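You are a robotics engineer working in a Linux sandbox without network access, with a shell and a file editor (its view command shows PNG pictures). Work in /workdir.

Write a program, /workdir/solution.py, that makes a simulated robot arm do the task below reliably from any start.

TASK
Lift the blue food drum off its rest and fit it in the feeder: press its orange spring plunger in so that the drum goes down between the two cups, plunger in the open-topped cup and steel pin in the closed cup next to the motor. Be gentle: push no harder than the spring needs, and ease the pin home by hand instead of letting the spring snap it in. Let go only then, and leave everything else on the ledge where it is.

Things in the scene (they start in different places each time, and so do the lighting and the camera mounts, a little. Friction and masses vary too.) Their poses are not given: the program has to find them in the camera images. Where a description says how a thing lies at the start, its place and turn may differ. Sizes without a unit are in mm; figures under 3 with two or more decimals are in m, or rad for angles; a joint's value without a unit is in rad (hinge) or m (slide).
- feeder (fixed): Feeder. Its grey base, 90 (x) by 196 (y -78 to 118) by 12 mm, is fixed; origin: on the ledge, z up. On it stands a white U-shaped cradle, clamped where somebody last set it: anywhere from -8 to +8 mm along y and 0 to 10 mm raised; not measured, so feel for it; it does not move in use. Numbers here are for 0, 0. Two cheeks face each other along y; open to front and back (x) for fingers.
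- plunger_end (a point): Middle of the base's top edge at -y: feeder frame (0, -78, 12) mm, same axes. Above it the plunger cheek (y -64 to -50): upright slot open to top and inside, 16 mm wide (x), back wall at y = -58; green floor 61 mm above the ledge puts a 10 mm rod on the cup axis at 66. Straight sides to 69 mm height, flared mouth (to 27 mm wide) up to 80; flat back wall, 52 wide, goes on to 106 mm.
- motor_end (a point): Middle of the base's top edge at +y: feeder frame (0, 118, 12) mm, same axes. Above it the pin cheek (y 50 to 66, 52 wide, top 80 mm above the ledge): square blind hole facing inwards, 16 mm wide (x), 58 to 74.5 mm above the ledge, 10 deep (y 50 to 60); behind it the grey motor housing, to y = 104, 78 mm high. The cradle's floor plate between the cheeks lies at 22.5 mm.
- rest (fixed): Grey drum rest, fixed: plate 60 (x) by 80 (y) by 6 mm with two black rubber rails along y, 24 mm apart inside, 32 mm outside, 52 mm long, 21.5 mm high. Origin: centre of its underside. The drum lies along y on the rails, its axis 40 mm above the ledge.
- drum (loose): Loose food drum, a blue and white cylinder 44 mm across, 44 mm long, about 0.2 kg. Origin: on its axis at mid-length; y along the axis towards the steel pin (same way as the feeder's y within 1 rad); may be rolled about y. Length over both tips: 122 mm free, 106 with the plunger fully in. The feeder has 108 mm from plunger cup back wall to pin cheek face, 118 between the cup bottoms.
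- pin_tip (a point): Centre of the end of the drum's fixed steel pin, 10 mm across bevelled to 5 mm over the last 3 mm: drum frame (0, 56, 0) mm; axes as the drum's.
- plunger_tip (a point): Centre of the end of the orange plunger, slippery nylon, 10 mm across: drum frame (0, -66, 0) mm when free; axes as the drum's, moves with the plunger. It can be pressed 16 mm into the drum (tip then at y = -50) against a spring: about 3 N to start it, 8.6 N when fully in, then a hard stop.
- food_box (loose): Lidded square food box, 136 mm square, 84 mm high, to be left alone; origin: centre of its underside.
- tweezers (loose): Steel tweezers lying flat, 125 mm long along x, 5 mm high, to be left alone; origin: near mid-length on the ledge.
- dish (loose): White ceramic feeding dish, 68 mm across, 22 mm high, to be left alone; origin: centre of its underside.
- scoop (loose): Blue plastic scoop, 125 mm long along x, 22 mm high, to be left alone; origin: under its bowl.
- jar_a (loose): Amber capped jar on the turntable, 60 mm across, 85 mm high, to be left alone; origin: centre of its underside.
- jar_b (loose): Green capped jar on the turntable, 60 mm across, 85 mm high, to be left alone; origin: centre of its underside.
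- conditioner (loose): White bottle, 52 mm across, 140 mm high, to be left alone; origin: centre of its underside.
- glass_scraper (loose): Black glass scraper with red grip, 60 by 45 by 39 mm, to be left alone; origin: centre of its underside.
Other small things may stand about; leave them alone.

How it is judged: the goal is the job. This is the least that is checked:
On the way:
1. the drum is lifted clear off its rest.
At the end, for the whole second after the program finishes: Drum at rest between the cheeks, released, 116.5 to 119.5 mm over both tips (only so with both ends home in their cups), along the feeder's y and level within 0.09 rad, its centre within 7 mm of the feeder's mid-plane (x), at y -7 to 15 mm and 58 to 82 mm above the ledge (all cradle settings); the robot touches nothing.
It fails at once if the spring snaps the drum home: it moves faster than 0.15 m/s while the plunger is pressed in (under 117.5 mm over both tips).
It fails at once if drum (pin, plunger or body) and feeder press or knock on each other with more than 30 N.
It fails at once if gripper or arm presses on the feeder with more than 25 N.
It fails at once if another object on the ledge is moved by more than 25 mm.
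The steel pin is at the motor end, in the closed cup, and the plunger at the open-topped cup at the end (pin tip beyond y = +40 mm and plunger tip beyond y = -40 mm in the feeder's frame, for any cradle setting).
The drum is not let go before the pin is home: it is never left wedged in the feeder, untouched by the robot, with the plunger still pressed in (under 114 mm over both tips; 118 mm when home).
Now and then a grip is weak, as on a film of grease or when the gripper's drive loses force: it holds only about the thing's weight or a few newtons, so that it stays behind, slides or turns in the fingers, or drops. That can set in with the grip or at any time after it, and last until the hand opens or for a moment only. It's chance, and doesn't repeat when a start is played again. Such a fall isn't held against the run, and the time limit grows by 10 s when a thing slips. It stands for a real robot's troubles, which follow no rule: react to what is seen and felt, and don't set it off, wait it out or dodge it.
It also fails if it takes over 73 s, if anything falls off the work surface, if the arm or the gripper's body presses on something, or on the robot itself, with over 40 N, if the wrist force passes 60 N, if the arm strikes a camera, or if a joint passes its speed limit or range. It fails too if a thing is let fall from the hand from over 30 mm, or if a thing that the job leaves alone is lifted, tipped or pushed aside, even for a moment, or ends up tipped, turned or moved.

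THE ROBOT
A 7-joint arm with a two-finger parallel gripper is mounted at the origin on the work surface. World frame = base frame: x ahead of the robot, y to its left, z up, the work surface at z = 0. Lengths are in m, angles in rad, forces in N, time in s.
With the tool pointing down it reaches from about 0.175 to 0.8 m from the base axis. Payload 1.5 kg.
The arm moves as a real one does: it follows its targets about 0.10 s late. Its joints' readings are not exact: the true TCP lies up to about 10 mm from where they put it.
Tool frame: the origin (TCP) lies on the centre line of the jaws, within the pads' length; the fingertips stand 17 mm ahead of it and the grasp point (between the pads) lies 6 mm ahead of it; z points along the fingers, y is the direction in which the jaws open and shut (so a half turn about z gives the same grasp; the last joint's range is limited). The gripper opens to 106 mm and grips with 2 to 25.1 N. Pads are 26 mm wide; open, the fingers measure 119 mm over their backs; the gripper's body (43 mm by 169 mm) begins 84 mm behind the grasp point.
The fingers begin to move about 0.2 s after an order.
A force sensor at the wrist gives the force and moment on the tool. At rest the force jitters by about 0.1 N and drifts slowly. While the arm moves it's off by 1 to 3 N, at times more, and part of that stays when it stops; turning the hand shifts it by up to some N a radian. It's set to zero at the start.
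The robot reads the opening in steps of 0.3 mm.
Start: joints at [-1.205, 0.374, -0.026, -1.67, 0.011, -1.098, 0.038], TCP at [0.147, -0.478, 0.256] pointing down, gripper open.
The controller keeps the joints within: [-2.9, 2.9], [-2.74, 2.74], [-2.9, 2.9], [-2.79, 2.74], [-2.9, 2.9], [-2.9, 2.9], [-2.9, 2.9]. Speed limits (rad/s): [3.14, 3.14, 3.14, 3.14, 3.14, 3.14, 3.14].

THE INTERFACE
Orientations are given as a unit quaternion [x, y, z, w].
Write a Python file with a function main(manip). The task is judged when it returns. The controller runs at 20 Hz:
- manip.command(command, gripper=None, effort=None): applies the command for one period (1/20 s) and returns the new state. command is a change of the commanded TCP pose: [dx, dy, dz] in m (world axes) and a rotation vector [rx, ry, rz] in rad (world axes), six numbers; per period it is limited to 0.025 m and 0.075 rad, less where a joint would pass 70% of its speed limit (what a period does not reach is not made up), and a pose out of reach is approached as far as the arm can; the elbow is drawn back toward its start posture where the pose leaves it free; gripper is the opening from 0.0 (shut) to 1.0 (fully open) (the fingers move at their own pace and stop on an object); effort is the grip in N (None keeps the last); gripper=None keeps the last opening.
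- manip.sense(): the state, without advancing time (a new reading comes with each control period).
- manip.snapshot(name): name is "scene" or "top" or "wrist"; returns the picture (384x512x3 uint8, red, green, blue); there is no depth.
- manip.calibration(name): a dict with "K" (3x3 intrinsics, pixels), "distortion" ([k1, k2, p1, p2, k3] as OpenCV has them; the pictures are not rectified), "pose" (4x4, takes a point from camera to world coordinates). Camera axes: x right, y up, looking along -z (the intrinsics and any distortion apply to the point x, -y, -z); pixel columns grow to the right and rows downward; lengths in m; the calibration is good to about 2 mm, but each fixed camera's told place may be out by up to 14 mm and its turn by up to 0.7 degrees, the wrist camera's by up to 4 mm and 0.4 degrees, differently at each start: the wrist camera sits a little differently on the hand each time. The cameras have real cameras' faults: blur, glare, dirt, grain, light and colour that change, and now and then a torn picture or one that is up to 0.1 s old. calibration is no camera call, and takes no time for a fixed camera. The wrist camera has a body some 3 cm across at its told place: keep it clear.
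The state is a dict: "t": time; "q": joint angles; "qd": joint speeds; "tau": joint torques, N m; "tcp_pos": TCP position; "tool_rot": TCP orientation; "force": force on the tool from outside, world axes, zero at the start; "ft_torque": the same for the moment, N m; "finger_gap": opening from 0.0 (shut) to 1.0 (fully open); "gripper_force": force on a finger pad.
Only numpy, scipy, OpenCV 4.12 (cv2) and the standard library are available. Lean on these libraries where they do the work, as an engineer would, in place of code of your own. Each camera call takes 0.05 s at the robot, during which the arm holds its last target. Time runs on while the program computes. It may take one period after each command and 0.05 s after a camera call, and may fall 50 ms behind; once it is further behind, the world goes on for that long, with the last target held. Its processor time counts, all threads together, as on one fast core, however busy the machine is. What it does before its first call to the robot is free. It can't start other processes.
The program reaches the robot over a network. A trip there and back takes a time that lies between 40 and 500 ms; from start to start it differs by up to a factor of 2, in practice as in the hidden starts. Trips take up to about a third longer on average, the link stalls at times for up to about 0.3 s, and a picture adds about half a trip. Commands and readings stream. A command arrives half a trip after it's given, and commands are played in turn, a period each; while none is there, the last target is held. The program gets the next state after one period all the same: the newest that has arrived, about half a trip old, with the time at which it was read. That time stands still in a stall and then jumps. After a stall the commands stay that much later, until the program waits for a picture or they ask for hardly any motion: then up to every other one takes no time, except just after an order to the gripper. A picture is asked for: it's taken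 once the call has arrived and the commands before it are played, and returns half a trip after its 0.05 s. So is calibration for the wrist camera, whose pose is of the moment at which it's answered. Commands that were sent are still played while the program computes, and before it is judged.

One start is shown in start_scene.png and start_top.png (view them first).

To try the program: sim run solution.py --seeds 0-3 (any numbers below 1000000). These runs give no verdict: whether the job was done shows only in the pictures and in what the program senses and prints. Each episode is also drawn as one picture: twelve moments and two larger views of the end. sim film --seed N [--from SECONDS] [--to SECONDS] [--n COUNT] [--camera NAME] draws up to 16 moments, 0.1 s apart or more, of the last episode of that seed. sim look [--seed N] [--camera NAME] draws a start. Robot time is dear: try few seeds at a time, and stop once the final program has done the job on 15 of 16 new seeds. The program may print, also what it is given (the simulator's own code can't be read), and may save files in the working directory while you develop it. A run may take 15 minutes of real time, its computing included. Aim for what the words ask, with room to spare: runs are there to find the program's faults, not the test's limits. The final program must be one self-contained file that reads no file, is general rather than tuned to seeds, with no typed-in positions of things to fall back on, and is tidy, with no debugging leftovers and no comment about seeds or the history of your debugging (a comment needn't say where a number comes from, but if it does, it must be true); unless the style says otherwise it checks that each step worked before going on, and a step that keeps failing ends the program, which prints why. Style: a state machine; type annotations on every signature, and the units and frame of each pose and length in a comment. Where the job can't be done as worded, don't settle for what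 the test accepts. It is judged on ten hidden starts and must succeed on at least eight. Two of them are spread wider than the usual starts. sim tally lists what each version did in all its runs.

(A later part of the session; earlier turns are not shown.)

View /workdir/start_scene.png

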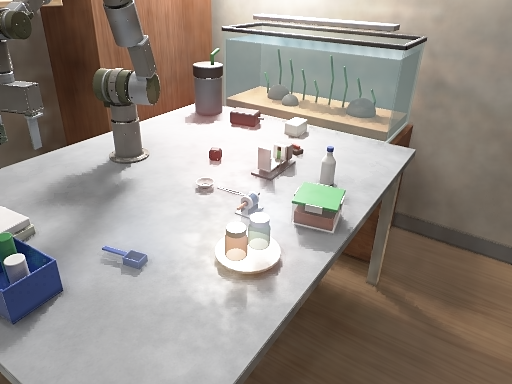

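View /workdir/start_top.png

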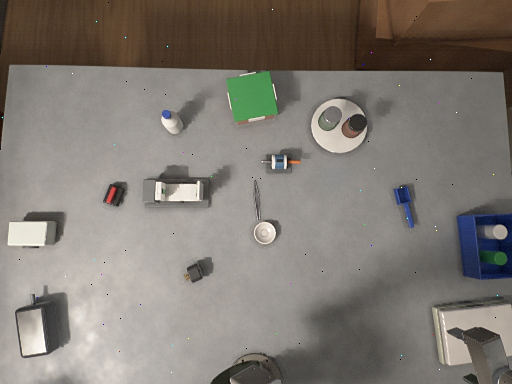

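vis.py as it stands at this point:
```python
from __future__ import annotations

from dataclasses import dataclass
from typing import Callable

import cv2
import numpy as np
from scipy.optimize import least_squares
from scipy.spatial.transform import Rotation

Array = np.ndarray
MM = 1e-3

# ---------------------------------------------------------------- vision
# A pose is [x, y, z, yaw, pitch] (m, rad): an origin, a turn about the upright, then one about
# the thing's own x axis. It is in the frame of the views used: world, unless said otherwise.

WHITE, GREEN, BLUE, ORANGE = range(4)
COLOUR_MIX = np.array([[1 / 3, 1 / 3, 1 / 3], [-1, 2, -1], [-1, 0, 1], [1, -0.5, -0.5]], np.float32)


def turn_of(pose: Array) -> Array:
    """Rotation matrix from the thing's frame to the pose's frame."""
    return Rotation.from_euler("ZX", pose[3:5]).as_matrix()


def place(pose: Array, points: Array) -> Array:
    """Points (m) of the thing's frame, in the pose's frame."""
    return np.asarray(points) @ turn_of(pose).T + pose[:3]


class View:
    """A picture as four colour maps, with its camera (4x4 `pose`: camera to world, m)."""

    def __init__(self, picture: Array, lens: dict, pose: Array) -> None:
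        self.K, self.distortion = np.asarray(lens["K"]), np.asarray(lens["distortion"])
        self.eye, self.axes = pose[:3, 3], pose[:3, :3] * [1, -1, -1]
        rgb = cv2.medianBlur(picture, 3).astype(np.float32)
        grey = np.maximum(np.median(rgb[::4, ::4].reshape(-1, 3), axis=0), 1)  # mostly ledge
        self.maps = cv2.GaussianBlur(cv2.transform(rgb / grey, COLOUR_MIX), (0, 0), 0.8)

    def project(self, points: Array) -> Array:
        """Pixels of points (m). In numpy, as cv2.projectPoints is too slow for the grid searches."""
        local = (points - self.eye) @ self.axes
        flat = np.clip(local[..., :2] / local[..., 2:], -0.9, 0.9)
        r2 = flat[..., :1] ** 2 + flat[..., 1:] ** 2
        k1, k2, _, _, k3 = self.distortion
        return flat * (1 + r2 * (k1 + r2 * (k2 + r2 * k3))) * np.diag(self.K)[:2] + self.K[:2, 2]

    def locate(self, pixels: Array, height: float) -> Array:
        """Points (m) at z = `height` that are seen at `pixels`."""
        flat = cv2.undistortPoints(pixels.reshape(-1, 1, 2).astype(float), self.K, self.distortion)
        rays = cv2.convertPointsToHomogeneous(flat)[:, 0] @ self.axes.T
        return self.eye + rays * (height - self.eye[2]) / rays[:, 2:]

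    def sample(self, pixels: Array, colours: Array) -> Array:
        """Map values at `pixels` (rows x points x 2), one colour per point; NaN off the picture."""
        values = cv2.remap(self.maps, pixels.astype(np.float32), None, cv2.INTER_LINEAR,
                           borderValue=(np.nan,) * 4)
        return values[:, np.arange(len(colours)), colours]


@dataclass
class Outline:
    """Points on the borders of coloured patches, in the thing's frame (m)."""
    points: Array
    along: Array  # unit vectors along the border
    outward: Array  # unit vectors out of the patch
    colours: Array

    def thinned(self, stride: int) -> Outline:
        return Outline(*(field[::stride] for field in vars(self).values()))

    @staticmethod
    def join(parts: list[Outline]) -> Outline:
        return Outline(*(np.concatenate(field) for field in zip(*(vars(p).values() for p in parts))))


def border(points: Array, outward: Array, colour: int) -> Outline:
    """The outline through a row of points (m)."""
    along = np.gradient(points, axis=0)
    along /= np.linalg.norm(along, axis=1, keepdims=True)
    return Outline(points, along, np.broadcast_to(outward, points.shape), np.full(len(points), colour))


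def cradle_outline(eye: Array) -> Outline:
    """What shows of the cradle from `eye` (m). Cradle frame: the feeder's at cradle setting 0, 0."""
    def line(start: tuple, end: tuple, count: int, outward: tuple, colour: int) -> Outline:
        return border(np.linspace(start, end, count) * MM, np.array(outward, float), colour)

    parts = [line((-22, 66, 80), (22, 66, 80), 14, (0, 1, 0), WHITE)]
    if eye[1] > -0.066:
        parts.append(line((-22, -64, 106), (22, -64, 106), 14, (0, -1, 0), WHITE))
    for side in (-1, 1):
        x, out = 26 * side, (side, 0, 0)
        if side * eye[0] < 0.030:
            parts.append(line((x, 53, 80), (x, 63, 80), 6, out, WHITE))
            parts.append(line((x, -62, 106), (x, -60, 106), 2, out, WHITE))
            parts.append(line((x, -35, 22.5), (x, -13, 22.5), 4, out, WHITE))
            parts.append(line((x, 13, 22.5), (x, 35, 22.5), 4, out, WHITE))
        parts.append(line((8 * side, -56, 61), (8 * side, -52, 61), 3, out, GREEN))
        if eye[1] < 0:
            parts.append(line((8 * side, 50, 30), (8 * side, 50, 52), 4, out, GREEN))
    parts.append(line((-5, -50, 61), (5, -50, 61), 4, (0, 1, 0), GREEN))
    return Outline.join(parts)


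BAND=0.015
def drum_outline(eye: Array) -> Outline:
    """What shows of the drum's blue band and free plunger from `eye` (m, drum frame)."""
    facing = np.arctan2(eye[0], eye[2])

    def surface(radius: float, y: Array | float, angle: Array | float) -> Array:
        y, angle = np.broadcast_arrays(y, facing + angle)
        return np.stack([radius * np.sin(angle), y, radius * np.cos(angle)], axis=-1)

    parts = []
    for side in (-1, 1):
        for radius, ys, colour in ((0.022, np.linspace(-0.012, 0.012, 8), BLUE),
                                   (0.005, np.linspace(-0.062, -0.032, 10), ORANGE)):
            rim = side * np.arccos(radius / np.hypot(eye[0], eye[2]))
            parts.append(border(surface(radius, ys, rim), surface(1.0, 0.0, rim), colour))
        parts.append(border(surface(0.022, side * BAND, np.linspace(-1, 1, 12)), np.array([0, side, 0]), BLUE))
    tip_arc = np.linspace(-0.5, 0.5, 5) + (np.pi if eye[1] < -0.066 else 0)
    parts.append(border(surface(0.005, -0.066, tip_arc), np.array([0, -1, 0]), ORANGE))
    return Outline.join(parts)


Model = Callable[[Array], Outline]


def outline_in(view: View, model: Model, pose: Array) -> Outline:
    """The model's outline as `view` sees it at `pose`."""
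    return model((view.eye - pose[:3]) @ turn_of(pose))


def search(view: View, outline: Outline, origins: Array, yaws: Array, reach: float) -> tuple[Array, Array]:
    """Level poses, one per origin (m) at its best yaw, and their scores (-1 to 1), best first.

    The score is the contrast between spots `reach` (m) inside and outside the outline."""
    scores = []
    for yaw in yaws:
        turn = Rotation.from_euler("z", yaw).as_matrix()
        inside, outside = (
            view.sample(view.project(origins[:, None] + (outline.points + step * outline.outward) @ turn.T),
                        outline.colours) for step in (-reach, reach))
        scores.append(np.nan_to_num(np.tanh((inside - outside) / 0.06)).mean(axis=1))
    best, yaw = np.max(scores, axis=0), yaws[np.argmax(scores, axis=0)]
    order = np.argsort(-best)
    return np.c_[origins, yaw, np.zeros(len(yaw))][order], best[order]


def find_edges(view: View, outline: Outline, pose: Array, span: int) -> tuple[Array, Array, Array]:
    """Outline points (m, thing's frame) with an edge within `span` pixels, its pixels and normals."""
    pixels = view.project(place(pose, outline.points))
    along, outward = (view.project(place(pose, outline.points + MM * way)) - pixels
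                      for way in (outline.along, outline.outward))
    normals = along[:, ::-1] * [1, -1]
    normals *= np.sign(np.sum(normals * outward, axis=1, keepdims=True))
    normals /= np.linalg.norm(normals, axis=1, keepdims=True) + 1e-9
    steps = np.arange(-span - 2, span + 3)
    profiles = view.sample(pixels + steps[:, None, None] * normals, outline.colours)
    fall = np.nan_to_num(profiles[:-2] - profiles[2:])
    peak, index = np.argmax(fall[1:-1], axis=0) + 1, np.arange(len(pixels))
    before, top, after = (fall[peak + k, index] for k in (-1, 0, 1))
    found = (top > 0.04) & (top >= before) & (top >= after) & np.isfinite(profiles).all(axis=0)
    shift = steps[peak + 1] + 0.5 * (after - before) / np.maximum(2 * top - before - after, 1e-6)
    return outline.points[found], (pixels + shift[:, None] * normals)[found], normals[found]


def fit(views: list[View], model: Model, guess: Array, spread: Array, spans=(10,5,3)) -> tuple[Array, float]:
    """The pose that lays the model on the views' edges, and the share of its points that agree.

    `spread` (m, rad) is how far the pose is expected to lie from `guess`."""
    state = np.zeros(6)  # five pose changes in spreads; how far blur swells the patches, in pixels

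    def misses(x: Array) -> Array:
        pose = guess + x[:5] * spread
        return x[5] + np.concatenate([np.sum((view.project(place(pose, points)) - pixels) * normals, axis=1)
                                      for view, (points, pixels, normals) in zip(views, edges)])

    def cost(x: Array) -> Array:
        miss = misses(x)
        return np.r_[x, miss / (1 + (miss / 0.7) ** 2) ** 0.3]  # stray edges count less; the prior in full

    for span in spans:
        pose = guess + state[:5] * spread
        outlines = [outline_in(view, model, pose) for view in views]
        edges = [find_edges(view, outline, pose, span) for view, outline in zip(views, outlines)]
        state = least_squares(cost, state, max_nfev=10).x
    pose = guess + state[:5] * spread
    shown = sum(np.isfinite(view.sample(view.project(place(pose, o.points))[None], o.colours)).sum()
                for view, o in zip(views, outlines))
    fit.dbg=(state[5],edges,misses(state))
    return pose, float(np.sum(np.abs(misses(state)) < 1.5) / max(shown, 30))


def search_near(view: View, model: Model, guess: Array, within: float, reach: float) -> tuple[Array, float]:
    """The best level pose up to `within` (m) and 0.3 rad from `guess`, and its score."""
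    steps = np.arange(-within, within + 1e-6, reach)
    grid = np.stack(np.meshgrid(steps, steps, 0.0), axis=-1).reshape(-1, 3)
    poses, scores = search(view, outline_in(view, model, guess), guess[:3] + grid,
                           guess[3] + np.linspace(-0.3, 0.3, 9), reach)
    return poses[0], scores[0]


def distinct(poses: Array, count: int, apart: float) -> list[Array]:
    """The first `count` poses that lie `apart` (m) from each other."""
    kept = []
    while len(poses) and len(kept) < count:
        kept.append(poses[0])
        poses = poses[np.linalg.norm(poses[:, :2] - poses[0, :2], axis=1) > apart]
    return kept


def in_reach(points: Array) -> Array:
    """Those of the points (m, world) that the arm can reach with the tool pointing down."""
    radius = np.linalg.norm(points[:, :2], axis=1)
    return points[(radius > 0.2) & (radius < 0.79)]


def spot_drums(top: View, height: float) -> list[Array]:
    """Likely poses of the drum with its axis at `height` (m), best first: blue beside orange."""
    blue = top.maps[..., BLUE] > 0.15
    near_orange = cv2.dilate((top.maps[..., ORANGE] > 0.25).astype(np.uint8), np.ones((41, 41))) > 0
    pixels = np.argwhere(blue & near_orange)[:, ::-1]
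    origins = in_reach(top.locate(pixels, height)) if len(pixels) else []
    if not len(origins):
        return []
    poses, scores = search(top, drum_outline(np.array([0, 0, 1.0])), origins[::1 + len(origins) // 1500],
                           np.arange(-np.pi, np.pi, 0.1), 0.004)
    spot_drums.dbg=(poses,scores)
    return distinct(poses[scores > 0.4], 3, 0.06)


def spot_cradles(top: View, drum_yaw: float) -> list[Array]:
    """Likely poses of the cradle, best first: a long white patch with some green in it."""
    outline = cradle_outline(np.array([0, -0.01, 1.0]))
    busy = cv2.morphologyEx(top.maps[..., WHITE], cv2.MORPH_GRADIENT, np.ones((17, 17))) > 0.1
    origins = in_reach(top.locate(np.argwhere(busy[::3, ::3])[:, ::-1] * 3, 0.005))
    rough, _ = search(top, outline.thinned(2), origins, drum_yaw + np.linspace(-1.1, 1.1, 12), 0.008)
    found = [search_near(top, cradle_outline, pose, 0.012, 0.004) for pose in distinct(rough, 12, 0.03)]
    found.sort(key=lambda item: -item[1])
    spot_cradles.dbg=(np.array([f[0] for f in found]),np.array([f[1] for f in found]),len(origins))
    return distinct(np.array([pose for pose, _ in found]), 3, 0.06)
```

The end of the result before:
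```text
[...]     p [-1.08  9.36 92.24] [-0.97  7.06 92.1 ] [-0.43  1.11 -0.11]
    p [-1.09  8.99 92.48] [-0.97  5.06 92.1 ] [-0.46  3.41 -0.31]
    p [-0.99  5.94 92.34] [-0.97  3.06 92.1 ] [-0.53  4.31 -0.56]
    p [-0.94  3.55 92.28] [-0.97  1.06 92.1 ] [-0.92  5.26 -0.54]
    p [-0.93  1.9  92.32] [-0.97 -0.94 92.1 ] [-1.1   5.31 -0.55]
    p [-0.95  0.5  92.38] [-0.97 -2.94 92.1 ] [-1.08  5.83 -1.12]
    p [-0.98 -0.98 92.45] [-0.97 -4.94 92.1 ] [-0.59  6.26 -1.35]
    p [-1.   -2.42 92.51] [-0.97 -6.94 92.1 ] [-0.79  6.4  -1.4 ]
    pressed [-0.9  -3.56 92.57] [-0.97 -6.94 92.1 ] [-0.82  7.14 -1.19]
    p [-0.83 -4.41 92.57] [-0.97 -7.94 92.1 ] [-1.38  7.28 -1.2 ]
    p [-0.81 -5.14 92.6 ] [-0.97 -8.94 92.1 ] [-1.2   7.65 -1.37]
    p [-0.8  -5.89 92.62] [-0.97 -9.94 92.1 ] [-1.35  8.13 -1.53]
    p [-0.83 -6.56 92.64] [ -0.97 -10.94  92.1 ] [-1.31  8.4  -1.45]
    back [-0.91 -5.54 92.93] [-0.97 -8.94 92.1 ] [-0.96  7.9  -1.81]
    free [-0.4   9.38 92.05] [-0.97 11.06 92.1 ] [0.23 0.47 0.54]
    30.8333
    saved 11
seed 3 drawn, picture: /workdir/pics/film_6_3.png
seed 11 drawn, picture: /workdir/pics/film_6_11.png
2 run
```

```bash
cd /workdir; cat > mont.py <<'E'
import pickle,sys,cv2,numpy as np
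log,pics,cal=pickle.load(open(f'data/r{sys.argv[1]}.pkl','rb'))
w=[]
for n,im,s in pics:
    im=im[...,::-1].copy(); cv2.putText(im,f"{n} {s['t']:.1f}",(4,14),0,.5,(0,255,255)); w.append(im)
if len(sys.argv)>2: w=w[int(sys.argv[2]):]
w=w[:16]
while len(w)%4: w.append(w[0]*0)
cv2.imwrite('m.png',np.vstack([np.hstack(w[i:i+4]) for i in range(0,len(w),4)]))
E
python3 mont.py 11; cp m.png m2.png; python3 mont.py 3
```

View /workdir/m.png

View /workdir/m2.png

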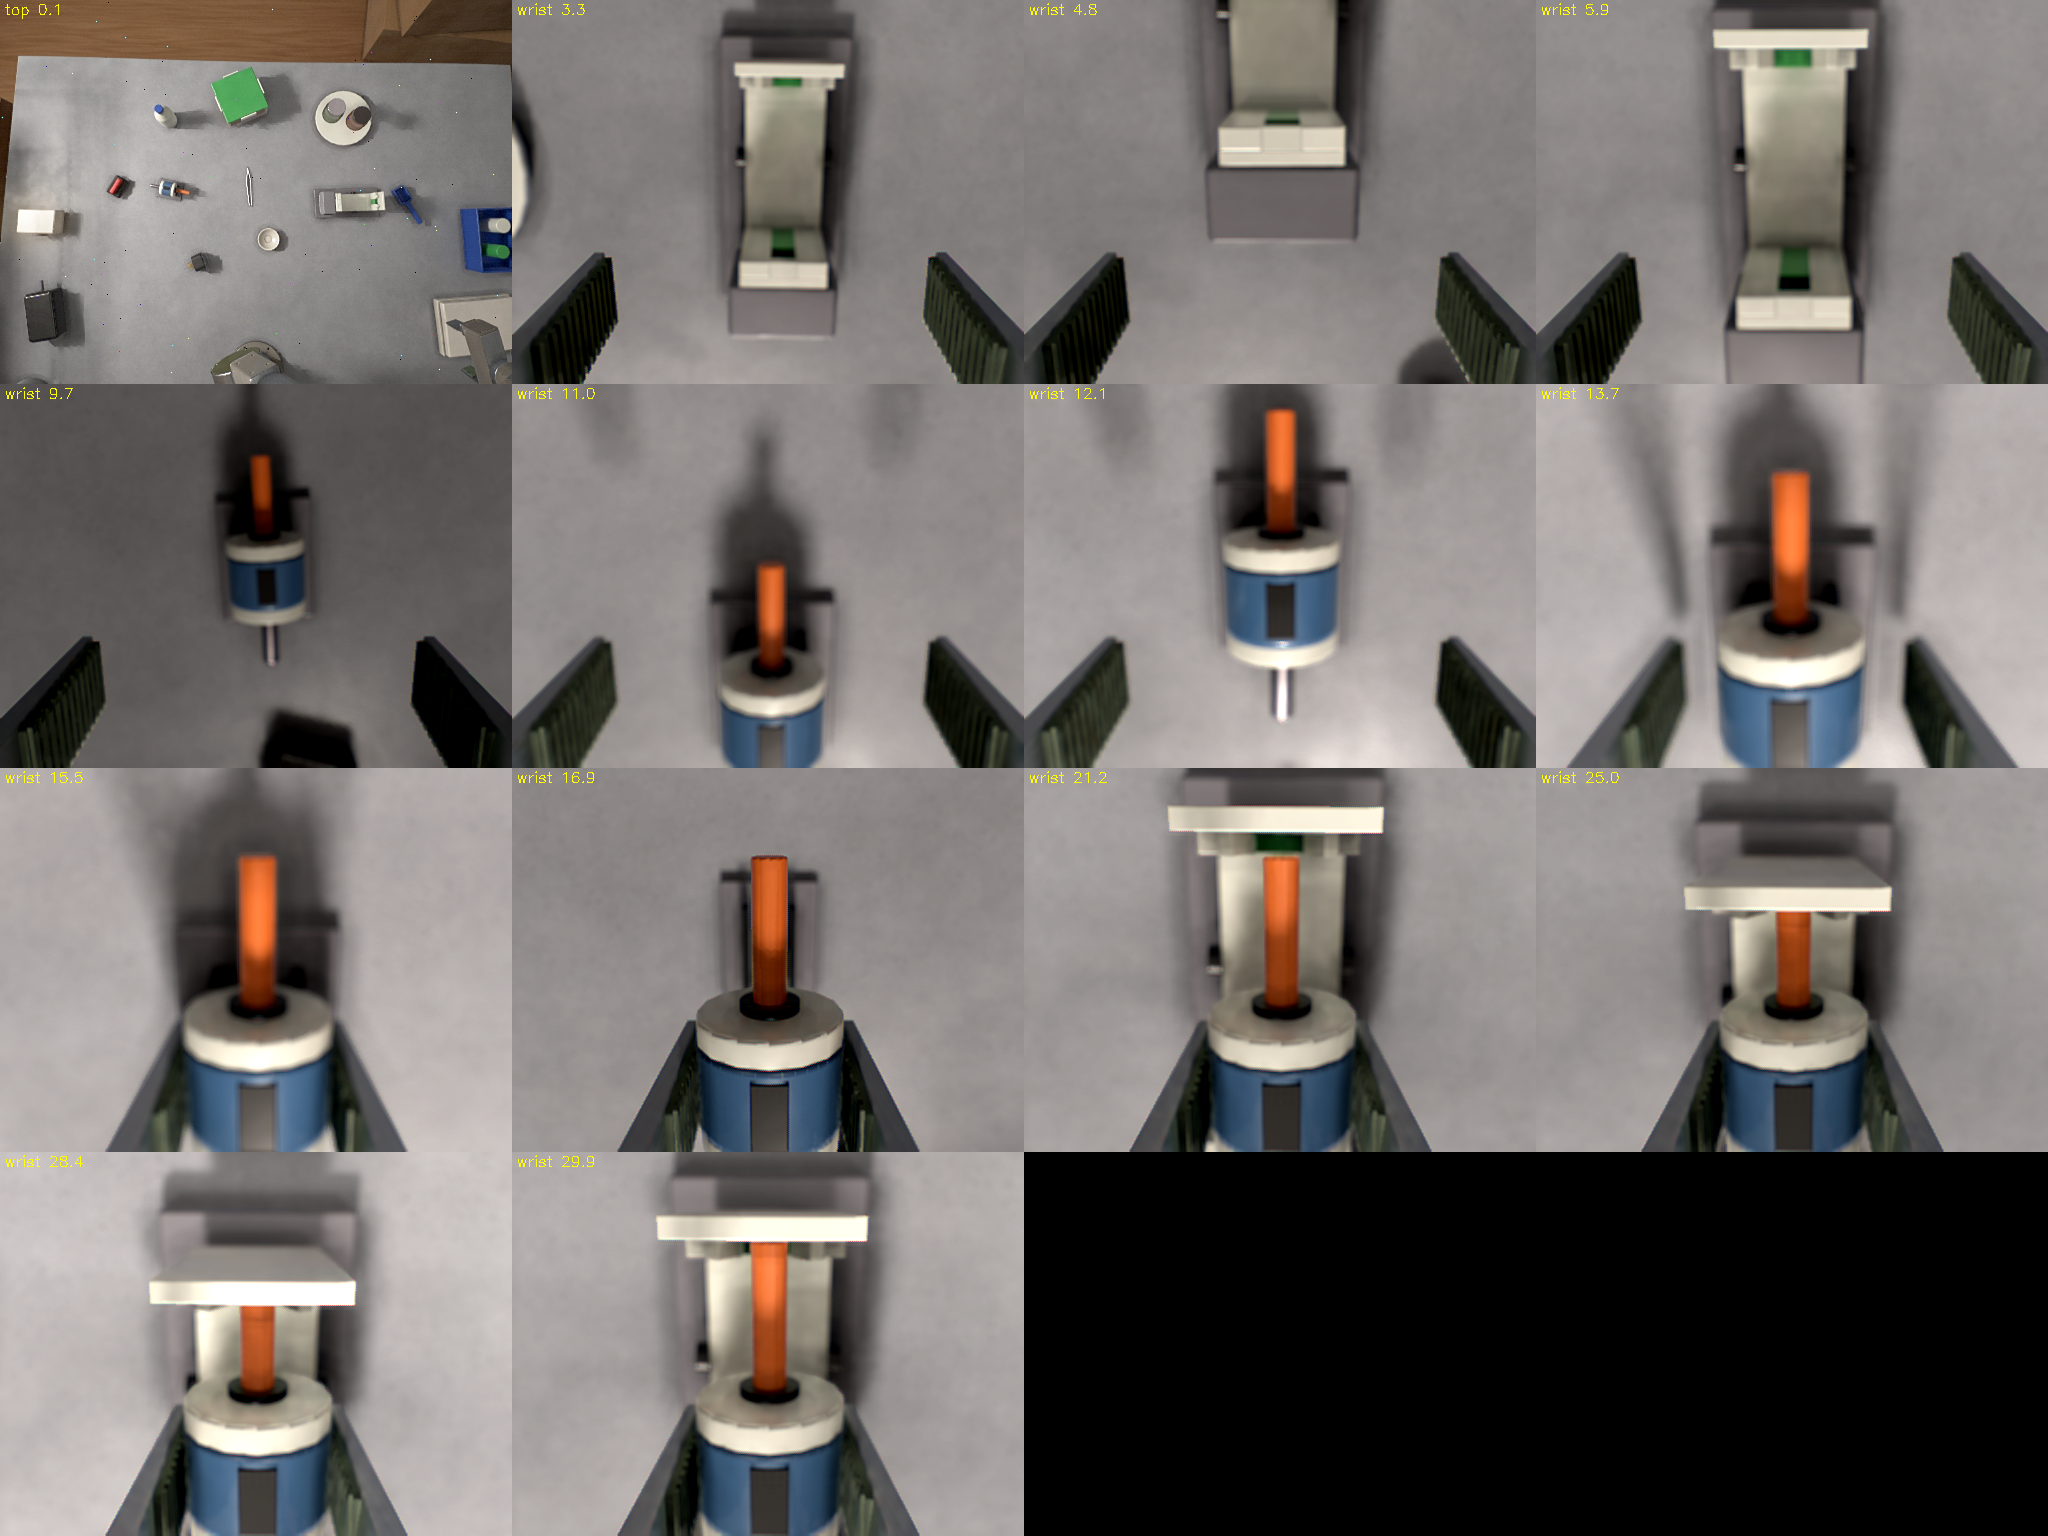

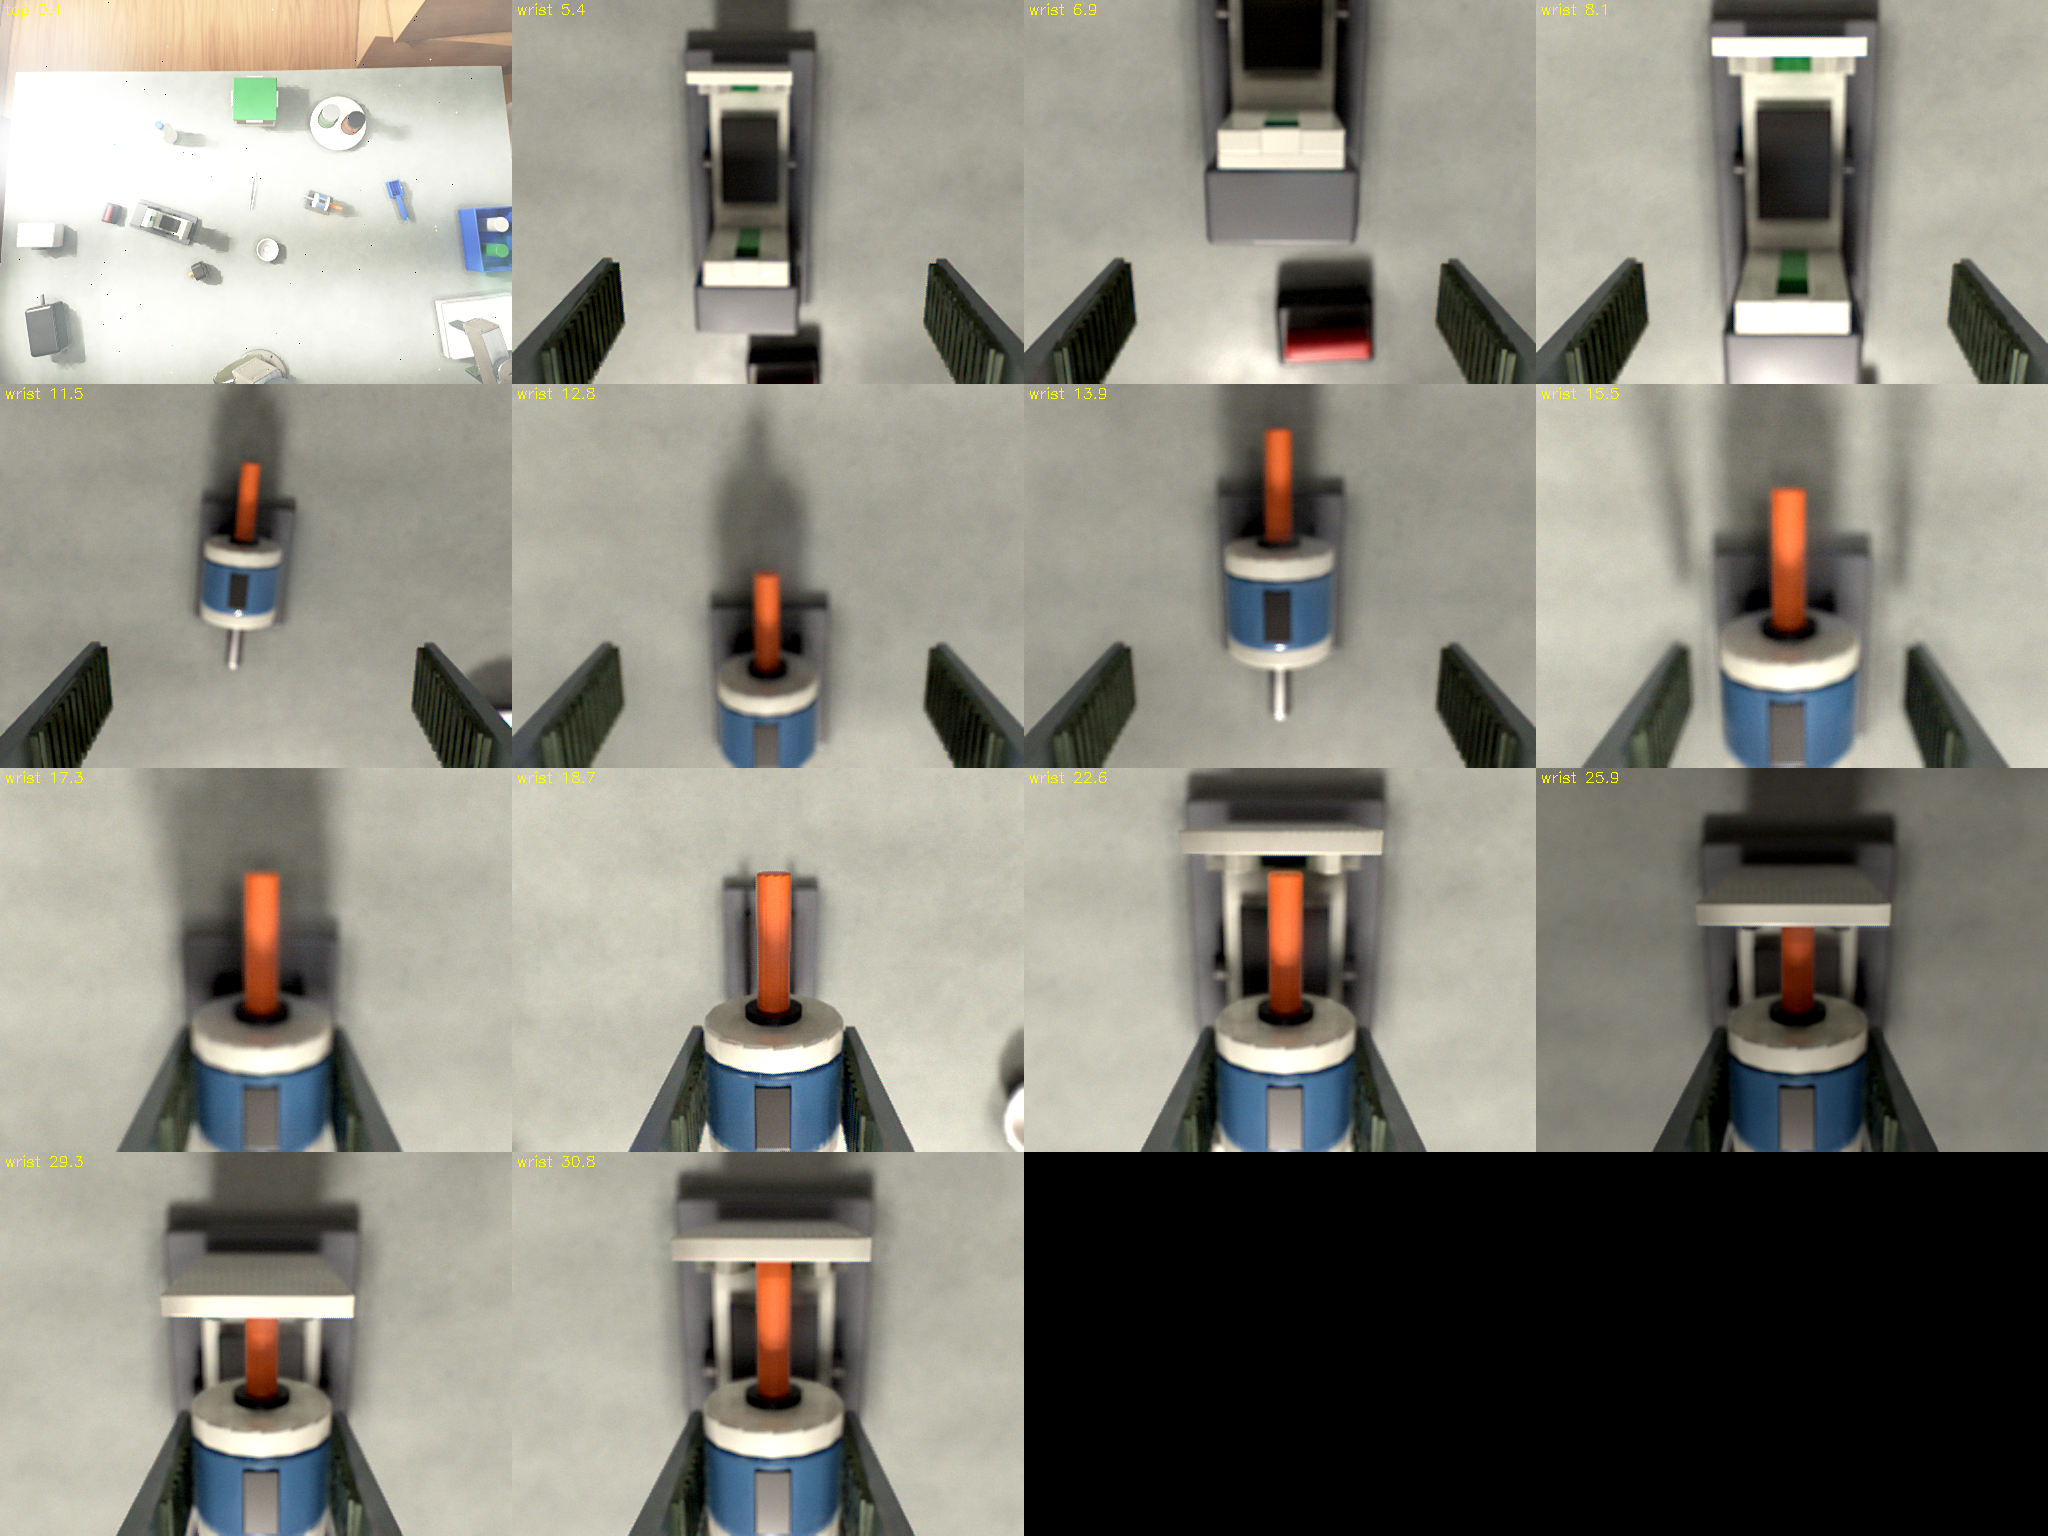

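```bash
cd /workdir; python3 - <<'E'
s=open('vis.py').read()
s=s.replace("BAND=0.015","BAND=0.014\nRB=0.0215\nRR=0.022").replace("((0.022, np.linspace(-0.012, 0.012, 8), BLUE)","((RB, np.linspace(-0.011, 0.011, 8), BLUE)").replace("surface(0.022, side * BAND","surface(RR, side * BAND")
open('vis.py','w').write(s)
E
cat > t_d.py <<'E'
import pickle,vis
from vis import *
np.set_printoptions(precision=2,suppress=True,linewidth=150)
def tool(s):
    T=np.eye(4); T[:3,:3]=Rotation.from_quat(s['tool_rot']).as_matrix(); T[:3,3]=s['tcp_pos']; return T
def views(k):
    log,pics,cal=pickle.load(open(f'data/r{k}.pkl','rb'))
    c,s=cal['wrist']; M=np.linalg.inv(tool(s))@c['pose']
    return [View(im,c,tool(s)@M) if n=='wrist' else View(im,cal[n][0],cal[n][0]['pose']) for n,im,s in pics],pics
if __name__=='__main__':
  D={3:[526.54,277.78,36,-183.57,0],11:[503.3,-196.,35.84,-339.51,0]}
  VV={k:views(k)[0] for k in D}
  for band in (.013,.0135,.014,.0145,.015):
    for rb in (.021,.0215,.022):
      vis.BAND=band; vis.RB=rb; o=''
      for k in D:
        p,s=fit(VV[k][4:8],drum_outline,np.array(D[k])/1e3,np.array([.01,.01,.01,.1,.003]))
        o+=f"{p*1e3} {s:.2f} {fit.dbg[0]:.2f} {np.mean(np.minimum(abs(fit.dbg[2]),2)):.3f} | "
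      print(band,rb,o)
  vis.BAND=.014; vis.RB=.0215
  for k in D:
    p,s=fit(VV[k][4:8],drum_outline,np.array(D[k])/1e3,np.array([.01,.01,.01,.1,.003]))
    sw,E,m=fit.dbg; i=0
    for e in E:
        P=e[0]; mm=m[i:i+len(P)]-sw; i+=len(P)
        g={'tip':P[:,1]<-.065,'rodL':(P[:,1]>-.065)&(P[:,1]<-.03)&(P[:,0]<0),'rodR':(P[:,1]>-.065)&(P[:,1]<-.03)&(P[:,0]>0),'front':abs(P[:,1]+.014)<1e-4,'back':abs(P[:,1]-.014)<1e-4,'L':(abs(P[:,1])<.012)&(P[:,0]<0),'R':(abs(P[:,1])<.012)&(P[:,0]>0)}
        print(k,{n:(round(float(np.median(mm[v])),1),round(float(np.std(mm[v])),1)) for n,v in g.items() if v.any()})
E
python3 t_d.py
```

```text
0.013 0.021 [ 525.77  273.45   40.45 -186.05    0.46] 0.83 0.18 0.700 | [ 503.63 -195.97   38.42 -339.37    1.16] 0.61 0.05 1.056 | 
0.013 0.0215 [ 525.67  273.51   40.1  -184.18   -0.21] 0.83 -0.12 0.778 | [ 503.44 -195.88   38.32 -335.23    1.06] 0.59 -0.02 1.069 | 
0.013 0.022 [ 525.7   273.54   40.01 -184.67   -0.18] 0.71 -0.20 0.942 | [ 503.55 -195.92   38.31 -337.97    0.98] 0.56 -0.14 1.076 | 
0.0135 0.021 [ 525.74  273.4    41.04 -186.12   -1.3 ] 0.86 -0.11 0.696 | [ 503.55 -196.17   39.06 -340.63   -0.17] 0.61 -0.44 1.005 | 
0.0135 0.0215 [ 525.71  273.66   40.32 -184.76   -1.65] 0.84 -0.43 0.782 | [ 503.39 -196.08   38.93 -337.23   -0.12] 0.62 -0.52 1.000 | 
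0.0135 0.022 [ 525.94  274.07   39.5  -188.48   -1.  ] 0.75 -0.53 0.918 | [ 503.44 -196.09   38.86 -338.04   -0.26] 0.58 -0.59 1.013 | 
0.014 0.021 [ 525.69  273.33   41.79 -186.6    -1.62] 0.77 -0.40 0.793 | [ 503.52 -196.27   39.9  -340.85   -1.28] 0.61 -0.81 1.053 | 
0.014 0.0215 [ 525.63  273.27   41.46 -186.04   -2.63] 0.77 -0.79 0.829 | [ 503.33 -196.28   39.72 -334.25   -1.39] 0.63 -1.25 1.023 | 
0.014 0.022 [ 525.89  273.98   39.87 -187.95   -2.8 ] 0.71 -0.98 0.988 | [ 503.14 -196.22   39.62 -331.01   -1.4 ] 0.60 -1.31 0.993 | 
0.0145 0.021 [ 525.81  274.18   41.54 -184.95   -0.6 ] 0.77 -0.10 0.714 | [ 503.45 -196.     40.71 -338.77   -1.24] 0.56 -0.63 1.033 | 
0.0145 0.0215 [ 525.8   274.17   41.17 -185.33   -1.79] 0.73 -0.46 0.832 | [ 503.3  -196.24   40.4  -333.26   -1.9 ] 0.58 -1.41 1.056 | 
0.0145 0.022 [ 525.98  274.04   40.98 -190.74   -2.23] 0.55 -0.78 1.011 | [ 503.06 -196.22   40.22 -329.     -2.08] 0.54 -1.59 1.053 | 
0.015 0.021 [ 525.82  274.21   42.28 -185.2    -1.51] 0.76 -0.22 0.771 | [ 503.45 -195.87   41.51 -338.62   -1.16] 0.53 -0.66 1.059 | 
0.015 0.0215 [ 525.81  274.25   41.85 -185.88   -2.34] 0.74 -0.58 0.876 | [ 503.19 -195.8    41.33 -333.01   -1.43] 0.52 -0.69 1.029 | 
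0.015 0.022 [ 526.11  275.32   39.77 -187.16   -1.23] 0.62 -0.69 0.941 | [ 503.21 -196.05   40.66 -332.91   -1.55] 0.44 -1.10 1.111 | 
3 {'tip': (-0.5, 0.1), 'rodL': (0.4, 0.2), 'rodR': (-0.8, 0.2), 'front': (0.6, 0.3), 'back': (2.1, 0.5), 'L': (1.7, 0.8), 'R': (0.7, 0.5)}
3 {'rodL': (0.2, 0.3), 'rodR': (0.4, 0.7), 'front': (0.8, 0.7), 'L': (1.7, 0.9), 'R': (1.5, 1.1)}
3 {'tip': (0.5, 0.1), 'rodL': (0.4, 0.6), 'rodR': (0.3, 0.6), 'front': (2.1, 0.5), 'back': (1.4, 0.5), 'L': (0.7, 0.7), 'R': (1.4, 0.3)}
3 {'tip': (3.6, 0.1), 'rodL': (-0.4, 0.9), 'rodR': (0.2, 1.1), 'front': (1.6, 0.8), 'L': (2.2, 0.8), 'R': (1.9, 1.0)}
11 {'tip': (0.8, 0.2), 'rodL': (-2.3, 0.3), 'rodR': (2.3, 0.5), 'front': (0.7, 0.7), 'back': (2.3, 0.7), 'L': (-0.2, 0.7), 'R': (2.7, 1.1)}
11 {'tip': (2.3, 0.0), 'rodL': (-0.7, 0.6), 'rodR': (0.7, 0.6), 'front': (1.7, 0.8), 'back': (3.3, 0.0), 'L': (2.3, 0.5), 'R': (0.9, 1.4)}
11 {'tip': (1.5, 0.1), 'rodL': (-0.1, 0.3), 'rodR': (1.1, 1.0), 'front': (1.6, 0.4), 'back': (1.9, 0.8), 'L': (1.3, 0.9), 'R': (1.3, 0.9)}
11 {'rodL': (1.9, 0.4), 'rodR': (-0.7, 0.9), 'front': (1.7, 1.0), 'back': (0.5, 1.1), 'L': (3.3, 1.6), 'R': (1.5, 1.3)}
```

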